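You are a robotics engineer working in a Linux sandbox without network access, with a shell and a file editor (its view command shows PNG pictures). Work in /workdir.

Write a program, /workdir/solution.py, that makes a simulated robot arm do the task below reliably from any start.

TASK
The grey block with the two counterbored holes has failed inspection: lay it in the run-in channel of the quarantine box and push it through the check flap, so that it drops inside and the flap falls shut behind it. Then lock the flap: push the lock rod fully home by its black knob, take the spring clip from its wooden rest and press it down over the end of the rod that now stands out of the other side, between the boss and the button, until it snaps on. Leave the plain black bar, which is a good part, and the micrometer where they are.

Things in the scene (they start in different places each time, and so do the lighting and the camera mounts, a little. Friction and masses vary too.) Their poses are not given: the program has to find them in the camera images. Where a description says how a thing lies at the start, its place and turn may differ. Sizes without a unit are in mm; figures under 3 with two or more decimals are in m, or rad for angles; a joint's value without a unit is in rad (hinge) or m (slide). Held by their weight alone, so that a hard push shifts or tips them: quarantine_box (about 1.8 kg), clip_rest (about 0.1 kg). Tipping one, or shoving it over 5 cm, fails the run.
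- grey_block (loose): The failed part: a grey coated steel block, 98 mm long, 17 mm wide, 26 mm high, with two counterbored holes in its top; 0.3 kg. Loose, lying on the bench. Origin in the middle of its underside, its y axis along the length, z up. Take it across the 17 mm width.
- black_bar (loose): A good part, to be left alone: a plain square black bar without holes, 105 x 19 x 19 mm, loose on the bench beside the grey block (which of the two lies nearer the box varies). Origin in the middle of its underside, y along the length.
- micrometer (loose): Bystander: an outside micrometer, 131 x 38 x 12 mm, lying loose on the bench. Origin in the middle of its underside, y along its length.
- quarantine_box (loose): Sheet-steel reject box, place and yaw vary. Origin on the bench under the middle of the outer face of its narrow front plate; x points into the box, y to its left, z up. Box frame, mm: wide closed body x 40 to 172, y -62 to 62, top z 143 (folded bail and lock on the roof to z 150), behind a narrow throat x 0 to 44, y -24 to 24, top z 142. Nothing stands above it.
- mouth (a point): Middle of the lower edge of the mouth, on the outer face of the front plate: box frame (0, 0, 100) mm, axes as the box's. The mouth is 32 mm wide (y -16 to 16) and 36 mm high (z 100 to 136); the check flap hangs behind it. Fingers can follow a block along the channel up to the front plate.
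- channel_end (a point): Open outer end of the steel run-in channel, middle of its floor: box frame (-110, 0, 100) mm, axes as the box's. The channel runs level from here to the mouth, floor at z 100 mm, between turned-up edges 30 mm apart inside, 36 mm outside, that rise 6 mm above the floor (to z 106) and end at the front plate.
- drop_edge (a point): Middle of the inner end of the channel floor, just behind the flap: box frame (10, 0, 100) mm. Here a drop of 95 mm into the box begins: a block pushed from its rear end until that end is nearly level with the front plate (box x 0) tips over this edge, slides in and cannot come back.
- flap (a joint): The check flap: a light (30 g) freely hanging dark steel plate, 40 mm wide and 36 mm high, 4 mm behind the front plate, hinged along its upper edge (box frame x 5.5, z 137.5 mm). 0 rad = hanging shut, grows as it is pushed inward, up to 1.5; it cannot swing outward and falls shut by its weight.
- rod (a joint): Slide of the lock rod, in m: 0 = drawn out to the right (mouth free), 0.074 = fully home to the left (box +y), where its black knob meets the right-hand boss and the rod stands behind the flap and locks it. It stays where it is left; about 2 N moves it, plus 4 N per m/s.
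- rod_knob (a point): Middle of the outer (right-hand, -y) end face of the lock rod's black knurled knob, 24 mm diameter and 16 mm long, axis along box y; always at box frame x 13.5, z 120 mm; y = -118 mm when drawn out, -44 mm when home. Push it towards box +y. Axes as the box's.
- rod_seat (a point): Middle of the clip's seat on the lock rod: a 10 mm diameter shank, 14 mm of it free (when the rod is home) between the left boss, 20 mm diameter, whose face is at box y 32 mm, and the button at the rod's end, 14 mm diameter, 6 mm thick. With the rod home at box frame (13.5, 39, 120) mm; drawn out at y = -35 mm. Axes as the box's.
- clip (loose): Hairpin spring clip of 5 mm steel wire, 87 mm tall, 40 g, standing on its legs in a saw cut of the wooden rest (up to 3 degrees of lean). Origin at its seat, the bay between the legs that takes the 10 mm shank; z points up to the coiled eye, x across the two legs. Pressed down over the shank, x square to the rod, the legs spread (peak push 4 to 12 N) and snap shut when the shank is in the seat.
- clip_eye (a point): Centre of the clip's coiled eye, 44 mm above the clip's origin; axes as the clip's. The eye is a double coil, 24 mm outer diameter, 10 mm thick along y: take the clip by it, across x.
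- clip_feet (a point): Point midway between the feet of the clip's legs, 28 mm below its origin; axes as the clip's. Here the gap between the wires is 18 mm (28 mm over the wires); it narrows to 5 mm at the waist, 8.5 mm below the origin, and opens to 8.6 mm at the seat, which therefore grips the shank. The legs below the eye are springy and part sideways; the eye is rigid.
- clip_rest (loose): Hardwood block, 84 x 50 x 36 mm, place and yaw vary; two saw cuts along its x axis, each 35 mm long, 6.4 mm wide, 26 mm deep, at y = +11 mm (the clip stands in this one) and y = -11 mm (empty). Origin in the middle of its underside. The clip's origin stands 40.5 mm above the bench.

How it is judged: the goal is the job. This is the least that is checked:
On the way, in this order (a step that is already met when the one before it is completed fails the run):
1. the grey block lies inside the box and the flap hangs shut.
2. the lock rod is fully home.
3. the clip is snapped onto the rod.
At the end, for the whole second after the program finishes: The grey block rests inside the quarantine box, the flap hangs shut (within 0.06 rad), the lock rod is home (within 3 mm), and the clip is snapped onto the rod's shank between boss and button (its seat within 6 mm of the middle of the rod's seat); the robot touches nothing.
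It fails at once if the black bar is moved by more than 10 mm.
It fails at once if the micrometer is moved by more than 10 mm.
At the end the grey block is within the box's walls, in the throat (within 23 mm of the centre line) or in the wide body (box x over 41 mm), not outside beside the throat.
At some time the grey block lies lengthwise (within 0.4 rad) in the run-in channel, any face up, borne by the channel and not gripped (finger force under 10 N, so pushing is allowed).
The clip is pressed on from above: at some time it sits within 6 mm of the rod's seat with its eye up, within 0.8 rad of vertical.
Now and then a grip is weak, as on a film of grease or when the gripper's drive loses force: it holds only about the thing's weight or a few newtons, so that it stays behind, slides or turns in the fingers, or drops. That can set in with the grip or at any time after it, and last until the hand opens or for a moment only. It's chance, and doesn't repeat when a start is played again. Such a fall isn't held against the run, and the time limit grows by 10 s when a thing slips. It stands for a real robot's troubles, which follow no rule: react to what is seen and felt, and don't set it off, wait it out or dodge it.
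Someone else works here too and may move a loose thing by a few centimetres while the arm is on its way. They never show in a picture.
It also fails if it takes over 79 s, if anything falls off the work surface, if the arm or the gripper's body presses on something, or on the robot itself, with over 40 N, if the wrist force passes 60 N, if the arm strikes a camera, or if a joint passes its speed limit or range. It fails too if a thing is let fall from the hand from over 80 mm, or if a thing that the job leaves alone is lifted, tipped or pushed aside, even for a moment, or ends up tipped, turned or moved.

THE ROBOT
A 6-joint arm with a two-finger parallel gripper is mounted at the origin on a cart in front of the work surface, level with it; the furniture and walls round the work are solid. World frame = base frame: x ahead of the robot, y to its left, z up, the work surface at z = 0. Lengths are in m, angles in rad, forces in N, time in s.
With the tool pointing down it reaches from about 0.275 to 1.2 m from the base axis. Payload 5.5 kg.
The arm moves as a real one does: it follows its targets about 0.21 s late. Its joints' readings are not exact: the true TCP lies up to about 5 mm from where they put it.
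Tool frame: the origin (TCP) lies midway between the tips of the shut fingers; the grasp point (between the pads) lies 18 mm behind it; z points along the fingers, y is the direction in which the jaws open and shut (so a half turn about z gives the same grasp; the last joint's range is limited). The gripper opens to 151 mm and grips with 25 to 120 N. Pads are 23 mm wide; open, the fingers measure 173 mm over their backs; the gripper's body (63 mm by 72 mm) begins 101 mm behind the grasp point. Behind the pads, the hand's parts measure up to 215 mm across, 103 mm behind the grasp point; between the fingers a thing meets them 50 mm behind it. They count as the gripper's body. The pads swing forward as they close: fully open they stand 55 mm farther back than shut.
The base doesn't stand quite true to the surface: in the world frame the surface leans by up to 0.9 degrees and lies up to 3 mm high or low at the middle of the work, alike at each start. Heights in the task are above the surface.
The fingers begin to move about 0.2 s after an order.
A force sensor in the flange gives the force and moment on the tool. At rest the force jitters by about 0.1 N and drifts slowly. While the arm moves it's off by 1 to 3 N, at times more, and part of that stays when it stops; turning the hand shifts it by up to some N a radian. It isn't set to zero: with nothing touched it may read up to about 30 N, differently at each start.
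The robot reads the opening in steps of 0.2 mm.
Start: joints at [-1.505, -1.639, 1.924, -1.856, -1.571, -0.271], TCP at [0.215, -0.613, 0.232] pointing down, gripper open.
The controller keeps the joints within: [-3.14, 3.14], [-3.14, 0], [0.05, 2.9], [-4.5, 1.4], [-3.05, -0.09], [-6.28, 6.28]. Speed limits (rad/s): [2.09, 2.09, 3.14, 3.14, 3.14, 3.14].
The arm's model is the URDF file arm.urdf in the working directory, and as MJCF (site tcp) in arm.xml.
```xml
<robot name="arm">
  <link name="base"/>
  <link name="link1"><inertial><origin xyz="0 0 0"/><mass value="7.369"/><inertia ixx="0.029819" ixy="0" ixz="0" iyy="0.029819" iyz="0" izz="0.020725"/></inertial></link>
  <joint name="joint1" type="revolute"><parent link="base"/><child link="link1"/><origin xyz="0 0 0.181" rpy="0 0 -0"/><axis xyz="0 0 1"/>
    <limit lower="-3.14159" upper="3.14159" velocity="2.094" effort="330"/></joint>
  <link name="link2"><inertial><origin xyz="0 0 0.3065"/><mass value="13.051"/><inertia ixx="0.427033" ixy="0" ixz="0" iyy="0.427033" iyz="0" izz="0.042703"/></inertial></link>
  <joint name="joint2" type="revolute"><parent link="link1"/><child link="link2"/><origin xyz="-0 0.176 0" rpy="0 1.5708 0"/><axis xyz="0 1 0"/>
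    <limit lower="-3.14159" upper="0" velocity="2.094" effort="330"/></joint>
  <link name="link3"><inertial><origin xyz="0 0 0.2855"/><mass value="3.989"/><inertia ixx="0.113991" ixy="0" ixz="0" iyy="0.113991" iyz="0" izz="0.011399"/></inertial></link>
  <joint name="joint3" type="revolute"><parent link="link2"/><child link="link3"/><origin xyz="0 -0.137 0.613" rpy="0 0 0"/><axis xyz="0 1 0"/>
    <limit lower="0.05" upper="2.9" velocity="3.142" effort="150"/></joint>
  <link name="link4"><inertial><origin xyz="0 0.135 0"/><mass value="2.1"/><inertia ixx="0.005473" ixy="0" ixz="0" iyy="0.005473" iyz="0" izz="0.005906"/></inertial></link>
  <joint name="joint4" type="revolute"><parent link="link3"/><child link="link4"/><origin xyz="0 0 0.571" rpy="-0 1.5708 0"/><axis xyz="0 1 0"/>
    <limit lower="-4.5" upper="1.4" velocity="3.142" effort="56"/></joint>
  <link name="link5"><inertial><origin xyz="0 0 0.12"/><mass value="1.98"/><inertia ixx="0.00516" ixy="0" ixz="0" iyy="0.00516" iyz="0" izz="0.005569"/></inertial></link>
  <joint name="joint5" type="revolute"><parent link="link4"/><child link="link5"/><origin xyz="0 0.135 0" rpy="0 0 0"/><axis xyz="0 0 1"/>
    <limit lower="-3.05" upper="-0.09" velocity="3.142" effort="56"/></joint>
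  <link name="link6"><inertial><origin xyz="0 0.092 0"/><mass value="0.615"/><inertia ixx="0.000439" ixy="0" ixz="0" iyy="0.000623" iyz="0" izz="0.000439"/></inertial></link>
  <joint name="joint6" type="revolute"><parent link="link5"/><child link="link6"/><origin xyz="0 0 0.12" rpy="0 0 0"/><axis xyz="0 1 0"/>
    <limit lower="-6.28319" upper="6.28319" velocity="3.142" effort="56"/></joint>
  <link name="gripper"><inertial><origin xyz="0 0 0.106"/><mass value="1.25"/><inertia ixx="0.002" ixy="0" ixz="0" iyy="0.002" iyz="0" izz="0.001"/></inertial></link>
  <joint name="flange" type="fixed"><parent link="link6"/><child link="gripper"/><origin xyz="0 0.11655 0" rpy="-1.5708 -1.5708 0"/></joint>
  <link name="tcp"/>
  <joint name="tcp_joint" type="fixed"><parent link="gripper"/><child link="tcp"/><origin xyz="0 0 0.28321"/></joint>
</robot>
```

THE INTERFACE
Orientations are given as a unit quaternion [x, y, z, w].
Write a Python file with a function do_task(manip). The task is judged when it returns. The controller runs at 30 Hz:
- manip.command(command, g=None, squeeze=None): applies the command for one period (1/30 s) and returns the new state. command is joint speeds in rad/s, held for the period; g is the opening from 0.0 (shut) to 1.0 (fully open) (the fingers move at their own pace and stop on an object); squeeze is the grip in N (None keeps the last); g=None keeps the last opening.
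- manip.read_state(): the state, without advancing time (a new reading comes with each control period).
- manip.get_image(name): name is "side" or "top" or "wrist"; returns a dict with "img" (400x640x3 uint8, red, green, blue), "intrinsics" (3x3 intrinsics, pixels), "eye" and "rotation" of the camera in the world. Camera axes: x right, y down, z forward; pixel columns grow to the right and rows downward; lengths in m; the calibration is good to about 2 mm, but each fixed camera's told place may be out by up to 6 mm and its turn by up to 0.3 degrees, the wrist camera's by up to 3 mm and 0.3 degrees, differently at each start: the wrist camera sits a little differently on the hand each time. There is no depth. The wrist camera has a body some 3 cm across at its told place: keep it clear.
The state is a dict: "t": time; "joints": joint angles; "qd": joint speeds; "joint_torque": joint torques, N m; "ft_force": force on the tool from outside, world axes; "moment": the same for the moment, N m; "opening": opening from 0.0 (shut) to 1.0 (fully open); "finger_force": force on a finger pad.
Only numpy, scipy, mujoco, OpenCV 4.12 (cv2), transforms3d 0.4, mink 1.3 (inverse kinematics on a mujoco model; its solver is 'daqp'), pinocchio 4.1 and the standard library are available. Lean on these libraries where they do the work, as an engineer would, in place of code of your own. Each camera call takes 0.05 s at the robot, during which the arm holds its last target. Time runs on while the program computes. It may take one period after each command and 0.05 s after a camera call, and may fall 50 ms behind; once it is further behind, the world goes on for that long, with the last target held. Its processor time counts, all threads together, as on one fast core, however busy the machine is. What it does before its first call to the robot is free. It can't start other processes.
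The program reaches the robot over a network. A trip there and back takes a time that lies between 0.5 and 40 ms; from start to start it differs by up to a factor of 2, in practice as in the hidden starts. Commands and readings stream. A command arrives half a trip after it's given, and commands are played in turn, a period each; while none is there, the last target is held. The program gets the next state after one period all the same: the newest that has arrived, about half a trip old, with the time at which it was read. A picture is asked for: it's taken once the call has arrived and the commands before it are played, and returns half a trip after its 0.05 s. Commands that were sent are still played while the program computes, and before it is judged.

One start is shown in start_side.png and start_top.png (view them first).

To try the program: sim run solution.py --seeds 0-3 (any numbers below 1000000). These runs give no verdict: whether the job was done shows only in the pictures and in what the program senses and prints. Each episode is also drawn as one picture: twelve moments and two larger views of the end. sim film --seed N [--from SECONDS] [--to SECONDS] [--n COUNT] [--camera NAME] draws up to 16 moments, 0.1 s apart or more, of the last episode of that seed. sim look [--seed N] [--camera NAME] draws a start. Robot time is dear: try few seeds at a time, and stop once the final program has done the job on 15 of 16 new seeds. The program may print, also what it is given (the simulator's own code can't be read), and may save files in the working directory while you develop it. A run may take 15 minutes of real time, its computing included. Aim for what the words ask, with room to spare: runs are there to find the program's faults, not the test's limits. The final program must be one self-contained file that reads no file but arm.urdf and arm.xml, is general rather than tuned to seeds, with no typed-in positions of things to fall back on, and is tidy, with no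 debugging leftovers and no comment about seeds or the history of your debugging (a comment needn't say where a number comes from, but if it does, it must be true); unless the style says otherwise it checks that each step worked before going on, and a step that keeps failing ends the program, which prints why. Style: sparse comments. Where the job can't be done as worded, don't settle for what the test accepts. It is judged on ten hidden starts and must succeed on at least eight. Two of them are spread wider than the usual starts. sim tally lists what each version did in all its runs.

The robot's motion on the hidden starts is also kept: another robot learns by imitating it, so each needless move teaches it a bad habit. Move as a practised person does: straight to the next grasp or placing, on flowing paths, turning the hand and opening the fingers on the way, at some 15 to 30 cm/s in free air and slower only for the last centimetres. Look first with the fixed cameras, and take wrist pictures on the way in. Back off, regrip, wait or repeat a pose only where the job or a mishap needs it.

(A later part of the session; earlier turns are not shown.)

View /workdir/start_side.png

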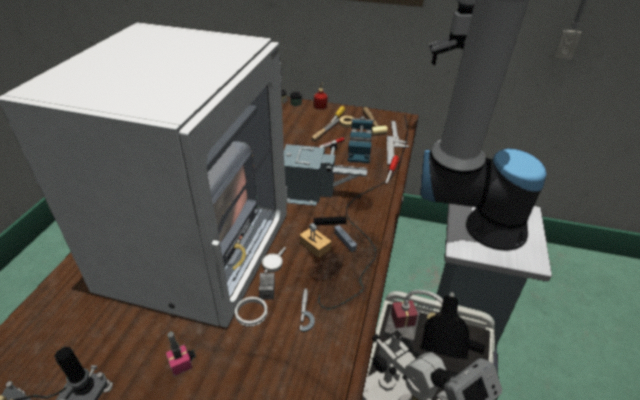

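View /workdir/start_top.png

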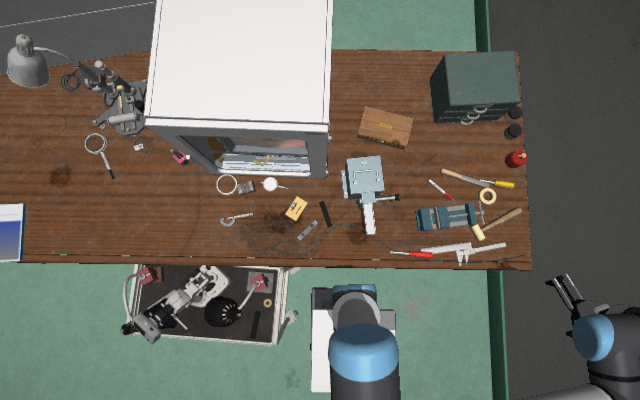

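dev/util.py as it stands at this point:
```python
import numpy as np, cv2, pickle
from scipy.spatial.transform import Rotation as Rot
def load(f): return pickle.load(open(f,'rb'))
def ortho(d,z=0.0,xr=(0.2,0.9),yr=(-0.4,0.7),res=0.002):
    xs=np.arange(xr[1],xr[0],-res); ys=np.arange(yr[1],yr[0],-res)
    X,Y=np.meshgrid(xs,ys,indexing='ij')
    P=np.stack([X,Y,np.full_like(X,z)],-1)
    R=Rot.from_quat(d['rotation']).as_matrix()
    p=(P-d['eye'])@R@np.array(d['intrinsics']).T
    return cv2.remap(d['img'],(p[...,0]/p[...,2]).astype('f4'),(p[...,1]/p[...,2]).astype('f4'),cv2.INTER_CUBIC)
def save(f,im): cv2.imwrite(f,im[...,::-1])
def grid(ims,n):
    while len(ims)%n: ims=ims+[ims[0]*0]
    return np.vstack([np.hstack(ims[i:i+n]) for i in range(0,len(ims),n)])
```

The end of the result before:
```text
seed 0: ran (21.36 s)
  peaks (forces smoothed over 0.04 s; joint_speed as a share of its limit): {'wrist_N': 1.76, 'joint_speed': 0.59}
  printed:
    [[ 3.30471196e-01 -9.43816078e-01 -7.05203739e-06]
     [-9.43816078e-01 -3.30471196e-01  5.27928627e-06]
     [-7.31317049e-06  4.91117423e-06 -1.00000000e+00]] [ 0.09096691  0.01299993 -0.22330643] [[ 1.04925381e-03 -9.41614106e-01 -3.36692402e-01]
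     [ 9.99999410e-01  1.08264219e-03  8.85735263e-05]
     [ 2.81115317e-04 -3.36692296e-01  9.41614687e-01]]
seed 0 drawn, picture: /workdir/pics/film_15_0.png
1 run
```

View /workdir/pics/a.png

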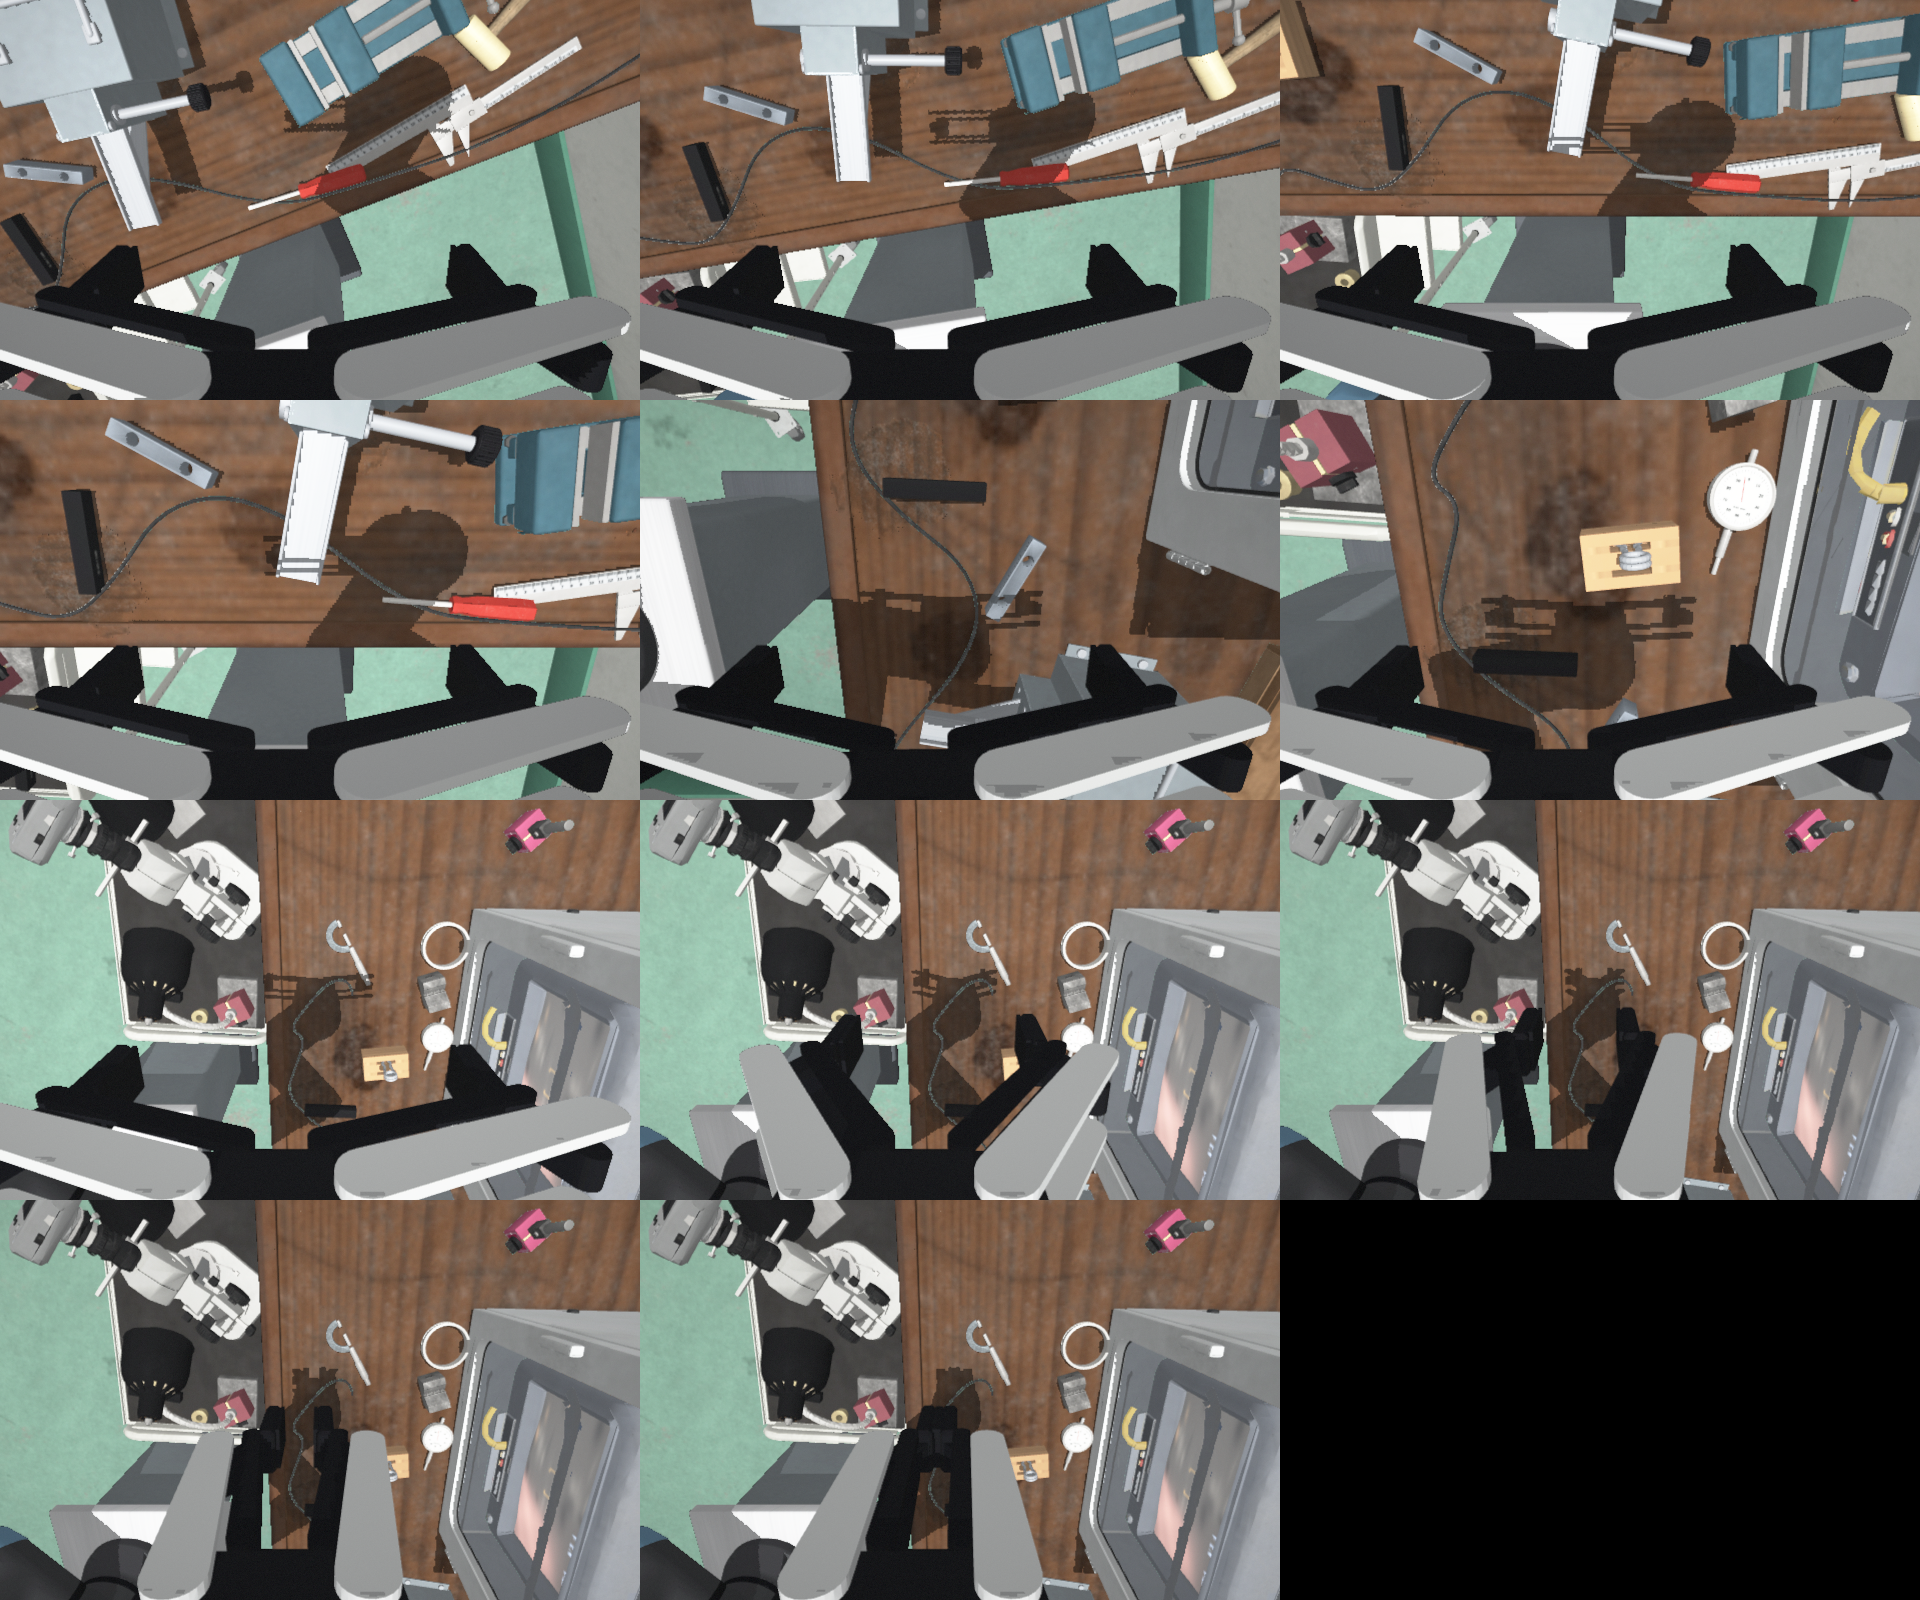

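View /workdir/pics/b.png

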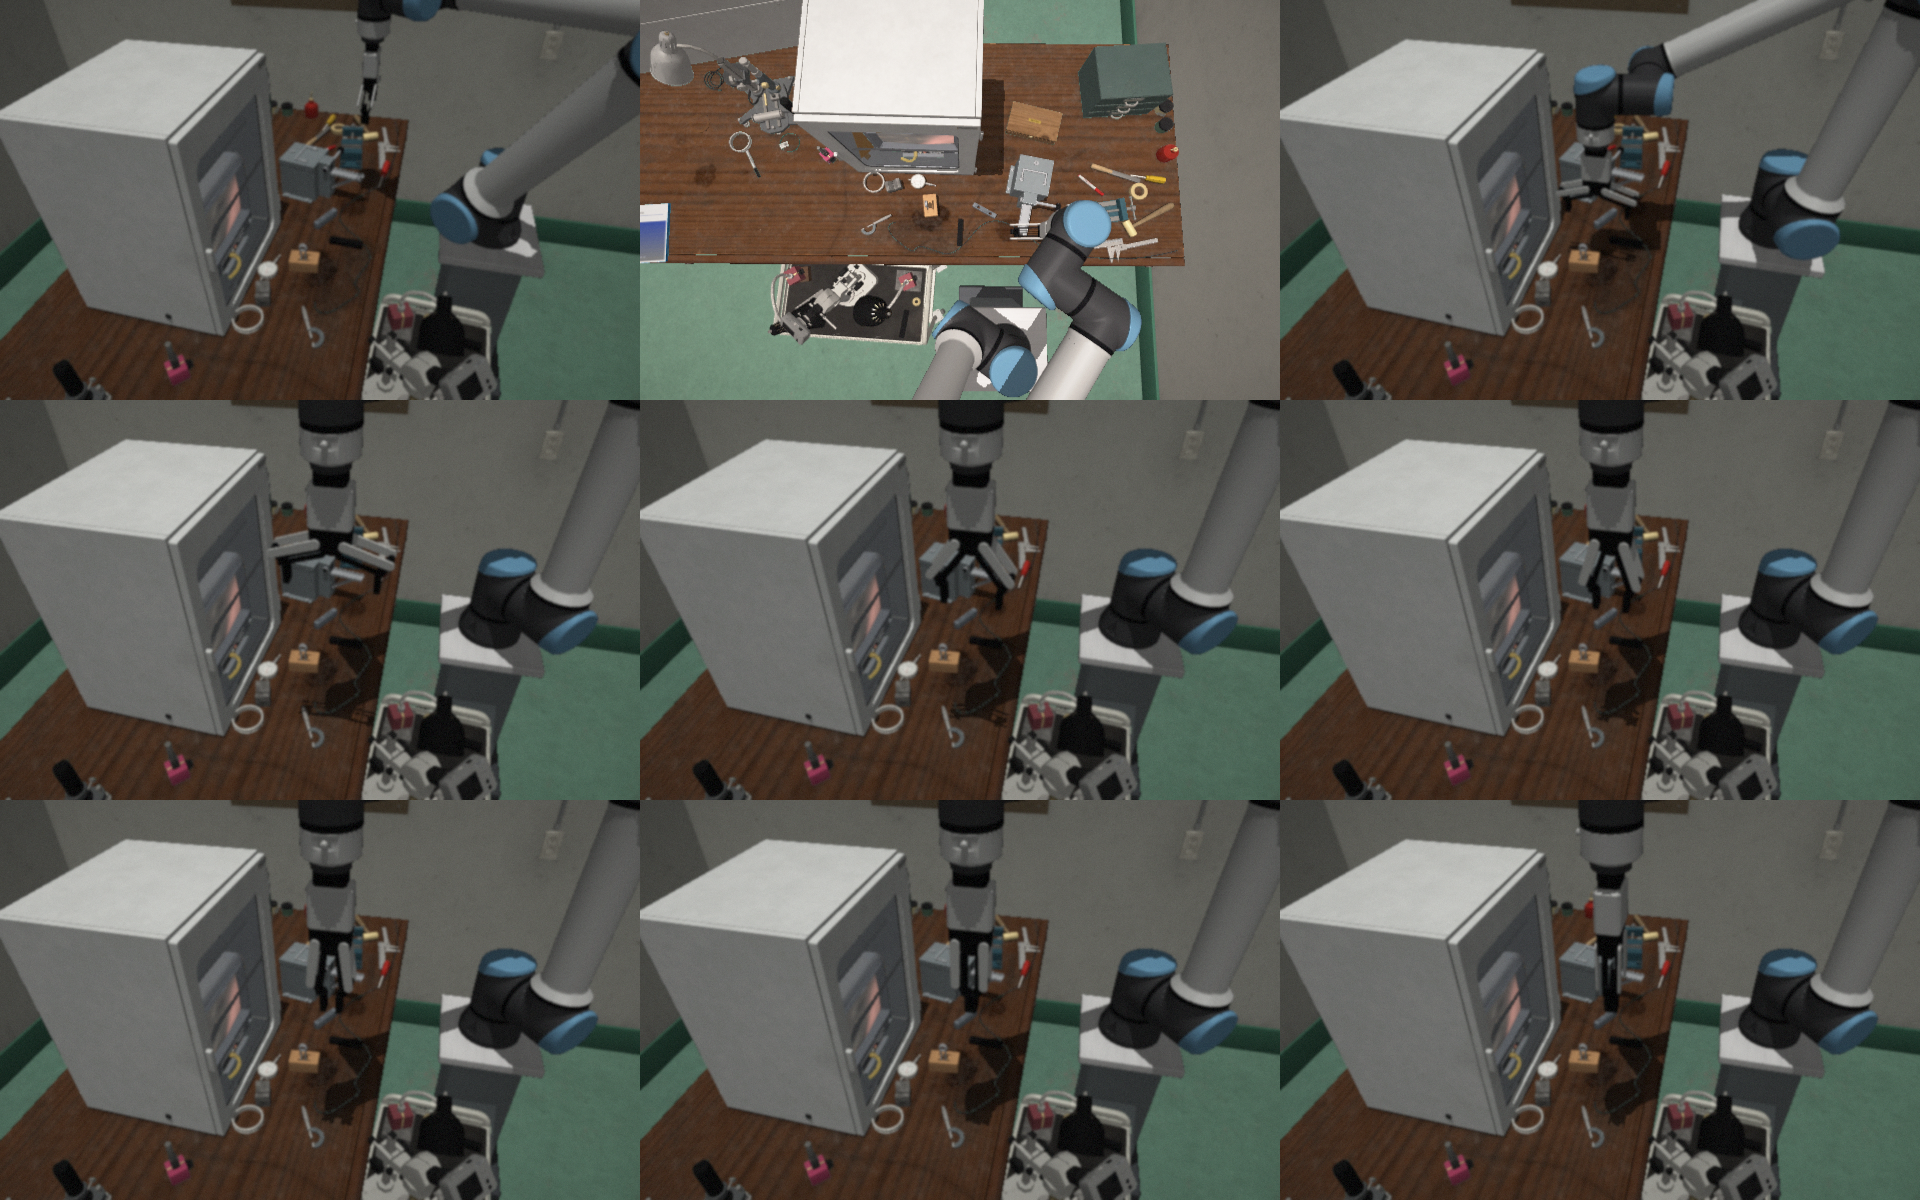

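```bash
cd /workdir/dev; python3 -c "
from util import *
np.set_printoptions(precision=4,suppress=True,linewidth=200)
log,pics=load('../data/explore.pkl')
t=np.array([l[1]['t'] for l in log]);qc=np.array([l[0] for l in log]);q=np.array([l[1]['joints'] for l in log]);F=np.array([l[1]['ft_force'] for l in log]);o=np.array([l[1]['opening'] for l in log])
for i in range(52,78): print(i,round(t[i],3),qc[i,0].round(4),q[i,0].round(4),log[i][1]['qd'][0].round(3),F[i])
print((qc-q)[[104,149,224,284]], (qc-q)[-40:-1:10])
print(F[::12])
print(o[358:515])
# ARX fit
from scipy.optimize import least_squares
from scipy.signal import lsim
s=slice(150,224);tt=np.arange(74)/30;
for j in (0,5):
  u=qc[s,j]-qc[149,j];y=q[s,j]-q[149,j]
  def r(p):
    _,z,_=lsim(([1],np.polymul([p[1],1],[p[2],1])),u,tt);return np.interp(tt-p[0],tt,z)-y
  a=least_squares(r,[.05,.1,.05],bounds=([-.1,.001,.001],1));print(a.x,np.abs(a.fun).max())
z=lambda im,x,y,w,h,k: cv2.resize(im[y:y+h,x:x+w],None,fx=k,fy=k,interpolation=cv2.INTER_CUBIC)
w=[p['img'] for p in pics if p['name']=='wrist']
g=lambda im:(255*(im/255.)**.5).astype('u1')
save('../pics/a.png',grid([z(w[0],0,0,240,240,3),z(w[3],260,0,240,240,3),z(w[5],270,90,160,160,4.5),z(w[3],90,0,160,160,4.5),g(z(w[9],220,180,160,160,4.5)),g(z(w[10],220,180,160,160,4.5))],3))
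w=[p['img'] for p in pics if p['name']=='side']
save('../pics/b.png',grid([g(z(k,260,60,150,170,4)) for k in w[2:]],3))
"; ls ../pics
```

View /workdir/pics/a.png

View /workdir/pics/b.png

View /workdir/pics/film_15_0.png

```text
52 1.817 -0.9097 -1.0205 0.551 [-2.6837  4.0107 -8.6364]
53 1.85 -0.8923 -1.0022 0.548 [-1.4686  2.9853 -8.1289]
54 1.883 -0.8752 -0.984 0.544 [-2.2604  2.9651 -8.007 ]
55 1.917 -0.8585 -0.9659 0.54 [-1.5559  3.4238 -6.7525]
56 1.95 -0.8422 -0.948 0.534 [-1.2038  3.7134 -8.3302]
57 1.983 -0.8263 -0.9303 0.528 [-3.2791  2.5694 -7.5465]
58 2.017 -0.8108 -0.9129 0.519 [-3.8357  3.113  -7.1262]
59 2.05 -0.7958 -0.8957 0.511 [-1.8117  2.9866 -7.1429]
60 2.133 -0.7812 -0.8553 0.428 [-4.4758  5.3269 -6.8643]
61 2.167 -0.7672 -0.8418 0.386 [-5.1429  3.4615 -7.9712]
62 2.2 -0.7537 -0.8292 0.371 [-6.5072  2.5288 -7.286 ]
63 2.233 -0.7408 -0.8169 0.371 [-5.3155  2.9027 -7.1086]
64 2.267 -0.7285 -0.8045 0.373 [-5.6088  2.5681 -6.4619]
65 2.3 -0.7168 -0.792 0.374 [-5.2672  3.5281 -6.6569]
66 2.333 -0.7056 -0.7796 0.373 [-4.4803  3.5718 -7.7809]
67 2.367 -0.6951 -0.7672 0.368 [-6.1197  1.7359 -8.3772]
68 2.4 -0.6852 -0.7551 0.363 [-5.2603  2.067  -8.5269]
69 2.433 -0.6759 -0.7431 0.352 [-5.081   2.2664 -8.0957]
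70 2.517 -0.6673 -0.7157 0.288 [-6.2935  2.3877 -7.574 ]
71 2.55 -0.6593 -0.7067 0.256 [-5.6787  1.8013 -7.5198]
72 2.583 -0.652 -0.6984 0.242 [-5.4862  1.7076 -7.2101]
73 2.617 -0.6453 -0.6905 0.234 [-5.7377  1.298  -7.5539]
74 2.65 -0.6392 -0.6828 0.228 [-5.3216  1.02   -7.649 ]
75 2.683 -0.6338 -0.6753 0.222 [-6.3329  0.9044 -8.3742]
76 2.717 -0.6289 -0.6681 0.213 [-5.8988  2.8077 -8.9198]
77 2.75 -0.6246 -0.6612 0.202 [-5.8724  1.745  -8.1717]
[[ 0.0001 -0.      0.      0.      0.     -0.    ]
 [ 0.0001  0.      0.0002 -0.0003  0.      0.0001]
 [ 0.0001  0.     -0.      0.     -0.     -0.0003]
 [ 0.0002  0.0001 -0.     -0.0001 -0.      0.0002]] [[-0.      0.      0.      0.     -0.      0.335 ]
 [-0.     -0.      0.     -0.     -0.      0.3514]
 [-0.     -0.      0.     -0.     -0.      0.1429]
 [ 0.      0.      0.      0.     -0.      0.0118]]
[[  2.4549   3.9197  -7.0265]
 [  2.0688   3.5459  -8.3223]
 [ -0.1102   2.9877  -7.9404]
 [ -1.7703   4.0036  -6.9829]
 [ -2.5866   3.4259  -7.6177]
 [ -4.4758   5.3269  -6.8643]
 [ -5.4862   1.7076  -7.2101]
 [ -6.3457   0.7122  -7.344 ]
 [ -6.6428   0.0114  -7.4942]
 [ -7.2495   0.3078  -7.7565]
 [ -7.3969   0.2511  -6.9181]
 [ -6.0364   0.0044  -7.6504]
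 [ -7.0698   0.0167  -7.573 ]
 [ -6.9699  -0.157   -7.1593]
 [ -6.7837  -0.1628  -6.6043]
 [ -7.9203  -5.1242  -7.1887]
 [ -7.1     -9.3748  -7.6199]
 [ -4.1733  -9.5866  -7.0243]
 [ -2.3325 -10.8822  -7.7366]
 [ -2.5913 -10.4952  -7.8515]
 [ -4.5582 -12.2351  -7.1206]
 [ -3.8635 -11.1592  -7.8201]
 [ -3.3386 -10.1481  -7.9632]
 [ -2.9722 -11.9769  -7.3569]
 [ -3.6993 -11.9933  -7.0066]
 [ -2.6566 -12.4202  -7.776 ]
 [ -2.1686 -12.6423  -8.8803]
 [ -3.8568  -9.9208  -7.8198]
 [ -3.2204 -12.9606  -6.6334]
 [ -3.0771 -11.0897  -7.6399]
 [ -3.5229 -10.7139  -7.5555]
 [ -3.4277 -10.528   -7.486 ]
 [ -3.4968 -10.3576  -7.3861]
 [ -3.4364 -10.6097  -7.6116]
 [ -3.478  -10.384   -7.3512]
 [ -3.6269 -10.5513  -7.8226]
 [ -3.7356 -10.299   -7.8149]
 [ -3.6888 -10.5291  -7.3552]
 [ -3.6666 -10.8325  -7.6017]
 [ -3.8787 -10.7238  -7.6107]
 [ -4.0233 -10.5289  -7.5137]
 [ -3.5169 -10.4988  -7.5024]
 [ -3.9111 -10.6245  -7.4391]
 [ -4.3185 -11.2447  -8.1521]
 [ -5.7766  -8.8985  -7.5966]
 [ -7.7455  -5.7237  -7.5402]
 [ -6.7224  -0.0937  -8.051 ]
 [ -6.2069   0.7302  -7.2435]]
[ 1.0002  1.0002  1.0002  1.0002  1.0002  1.0002  1.0002  1.0002  1.0002  1.0002  1.0002  1.0002  1.0002  1.0002  1.0002  1.0002  1.0002  1.0002  1.0002  1.0002  1.0002  1.0002  1.0002  1.0002
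  1.0002  1.0002  1.0002  1.0002  1.0002  1.0002  1.0002  1.0002  1.0002  1.0002  1.0002  1.0002  1.0002  1.0002  0.9813  0.9585  0.9342  0.906   0.875   0.8413  0.8063  0.7673  0.7269  0.6852
  0.6408  0.6058  0.6004  0.6004  0.6004  0.6004  0.6004  0.6004  0.6004  0.6004  0.6004  0.6004  0.6004  0.6004  0.6004  0.6004  0.6004  0.6004  0.6004  0.6004  0.5748  0.5412  0.5048  0.4698
  0.4348  0.3985  0.3635  0.3285  0.3029  0.3002  0.3002  0.3002  0.3002  0.3002  0.3002  0.3002  0.3002  0.3002  0.3002  0.3002  0.3002  0.3002  0.3002  0.3002  0.3002  0.3002  0.3002  0.3002
  0.3002  0.3002  0.2746  0.241   0.2046  0.1696  0.1346  0.1212  0.1198  0.1198  0.1198  0.1198  0.1198  0.1198  0.1198  0.1198  0.1198  0.1198  0.1198  0.1198  0.1198  0.1198  0.1198  0.1198
  0.1198  0.1198  0.1198  0.1198  0.1198  0.1198  0.1198  0.1198  0.0942  0.0606  0.0256  0.0027  0.      0.      0.      0.      0.     -0.      0.      0.      0.      0.     -0.      0.
  0.     -0.      0.     -0.      0.      0.      0.     -0.      0.      0.      0.      0.     -0.    ]
[0.0262 0.0992 0.0774] 3.867999178310699e-05
[0.031  0.1165 0.0557] 4.6189594174946306e-05
a.png
b.png
film_15_0.png
look_1.png
look_2.png
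look_3.png
look_4.png
```

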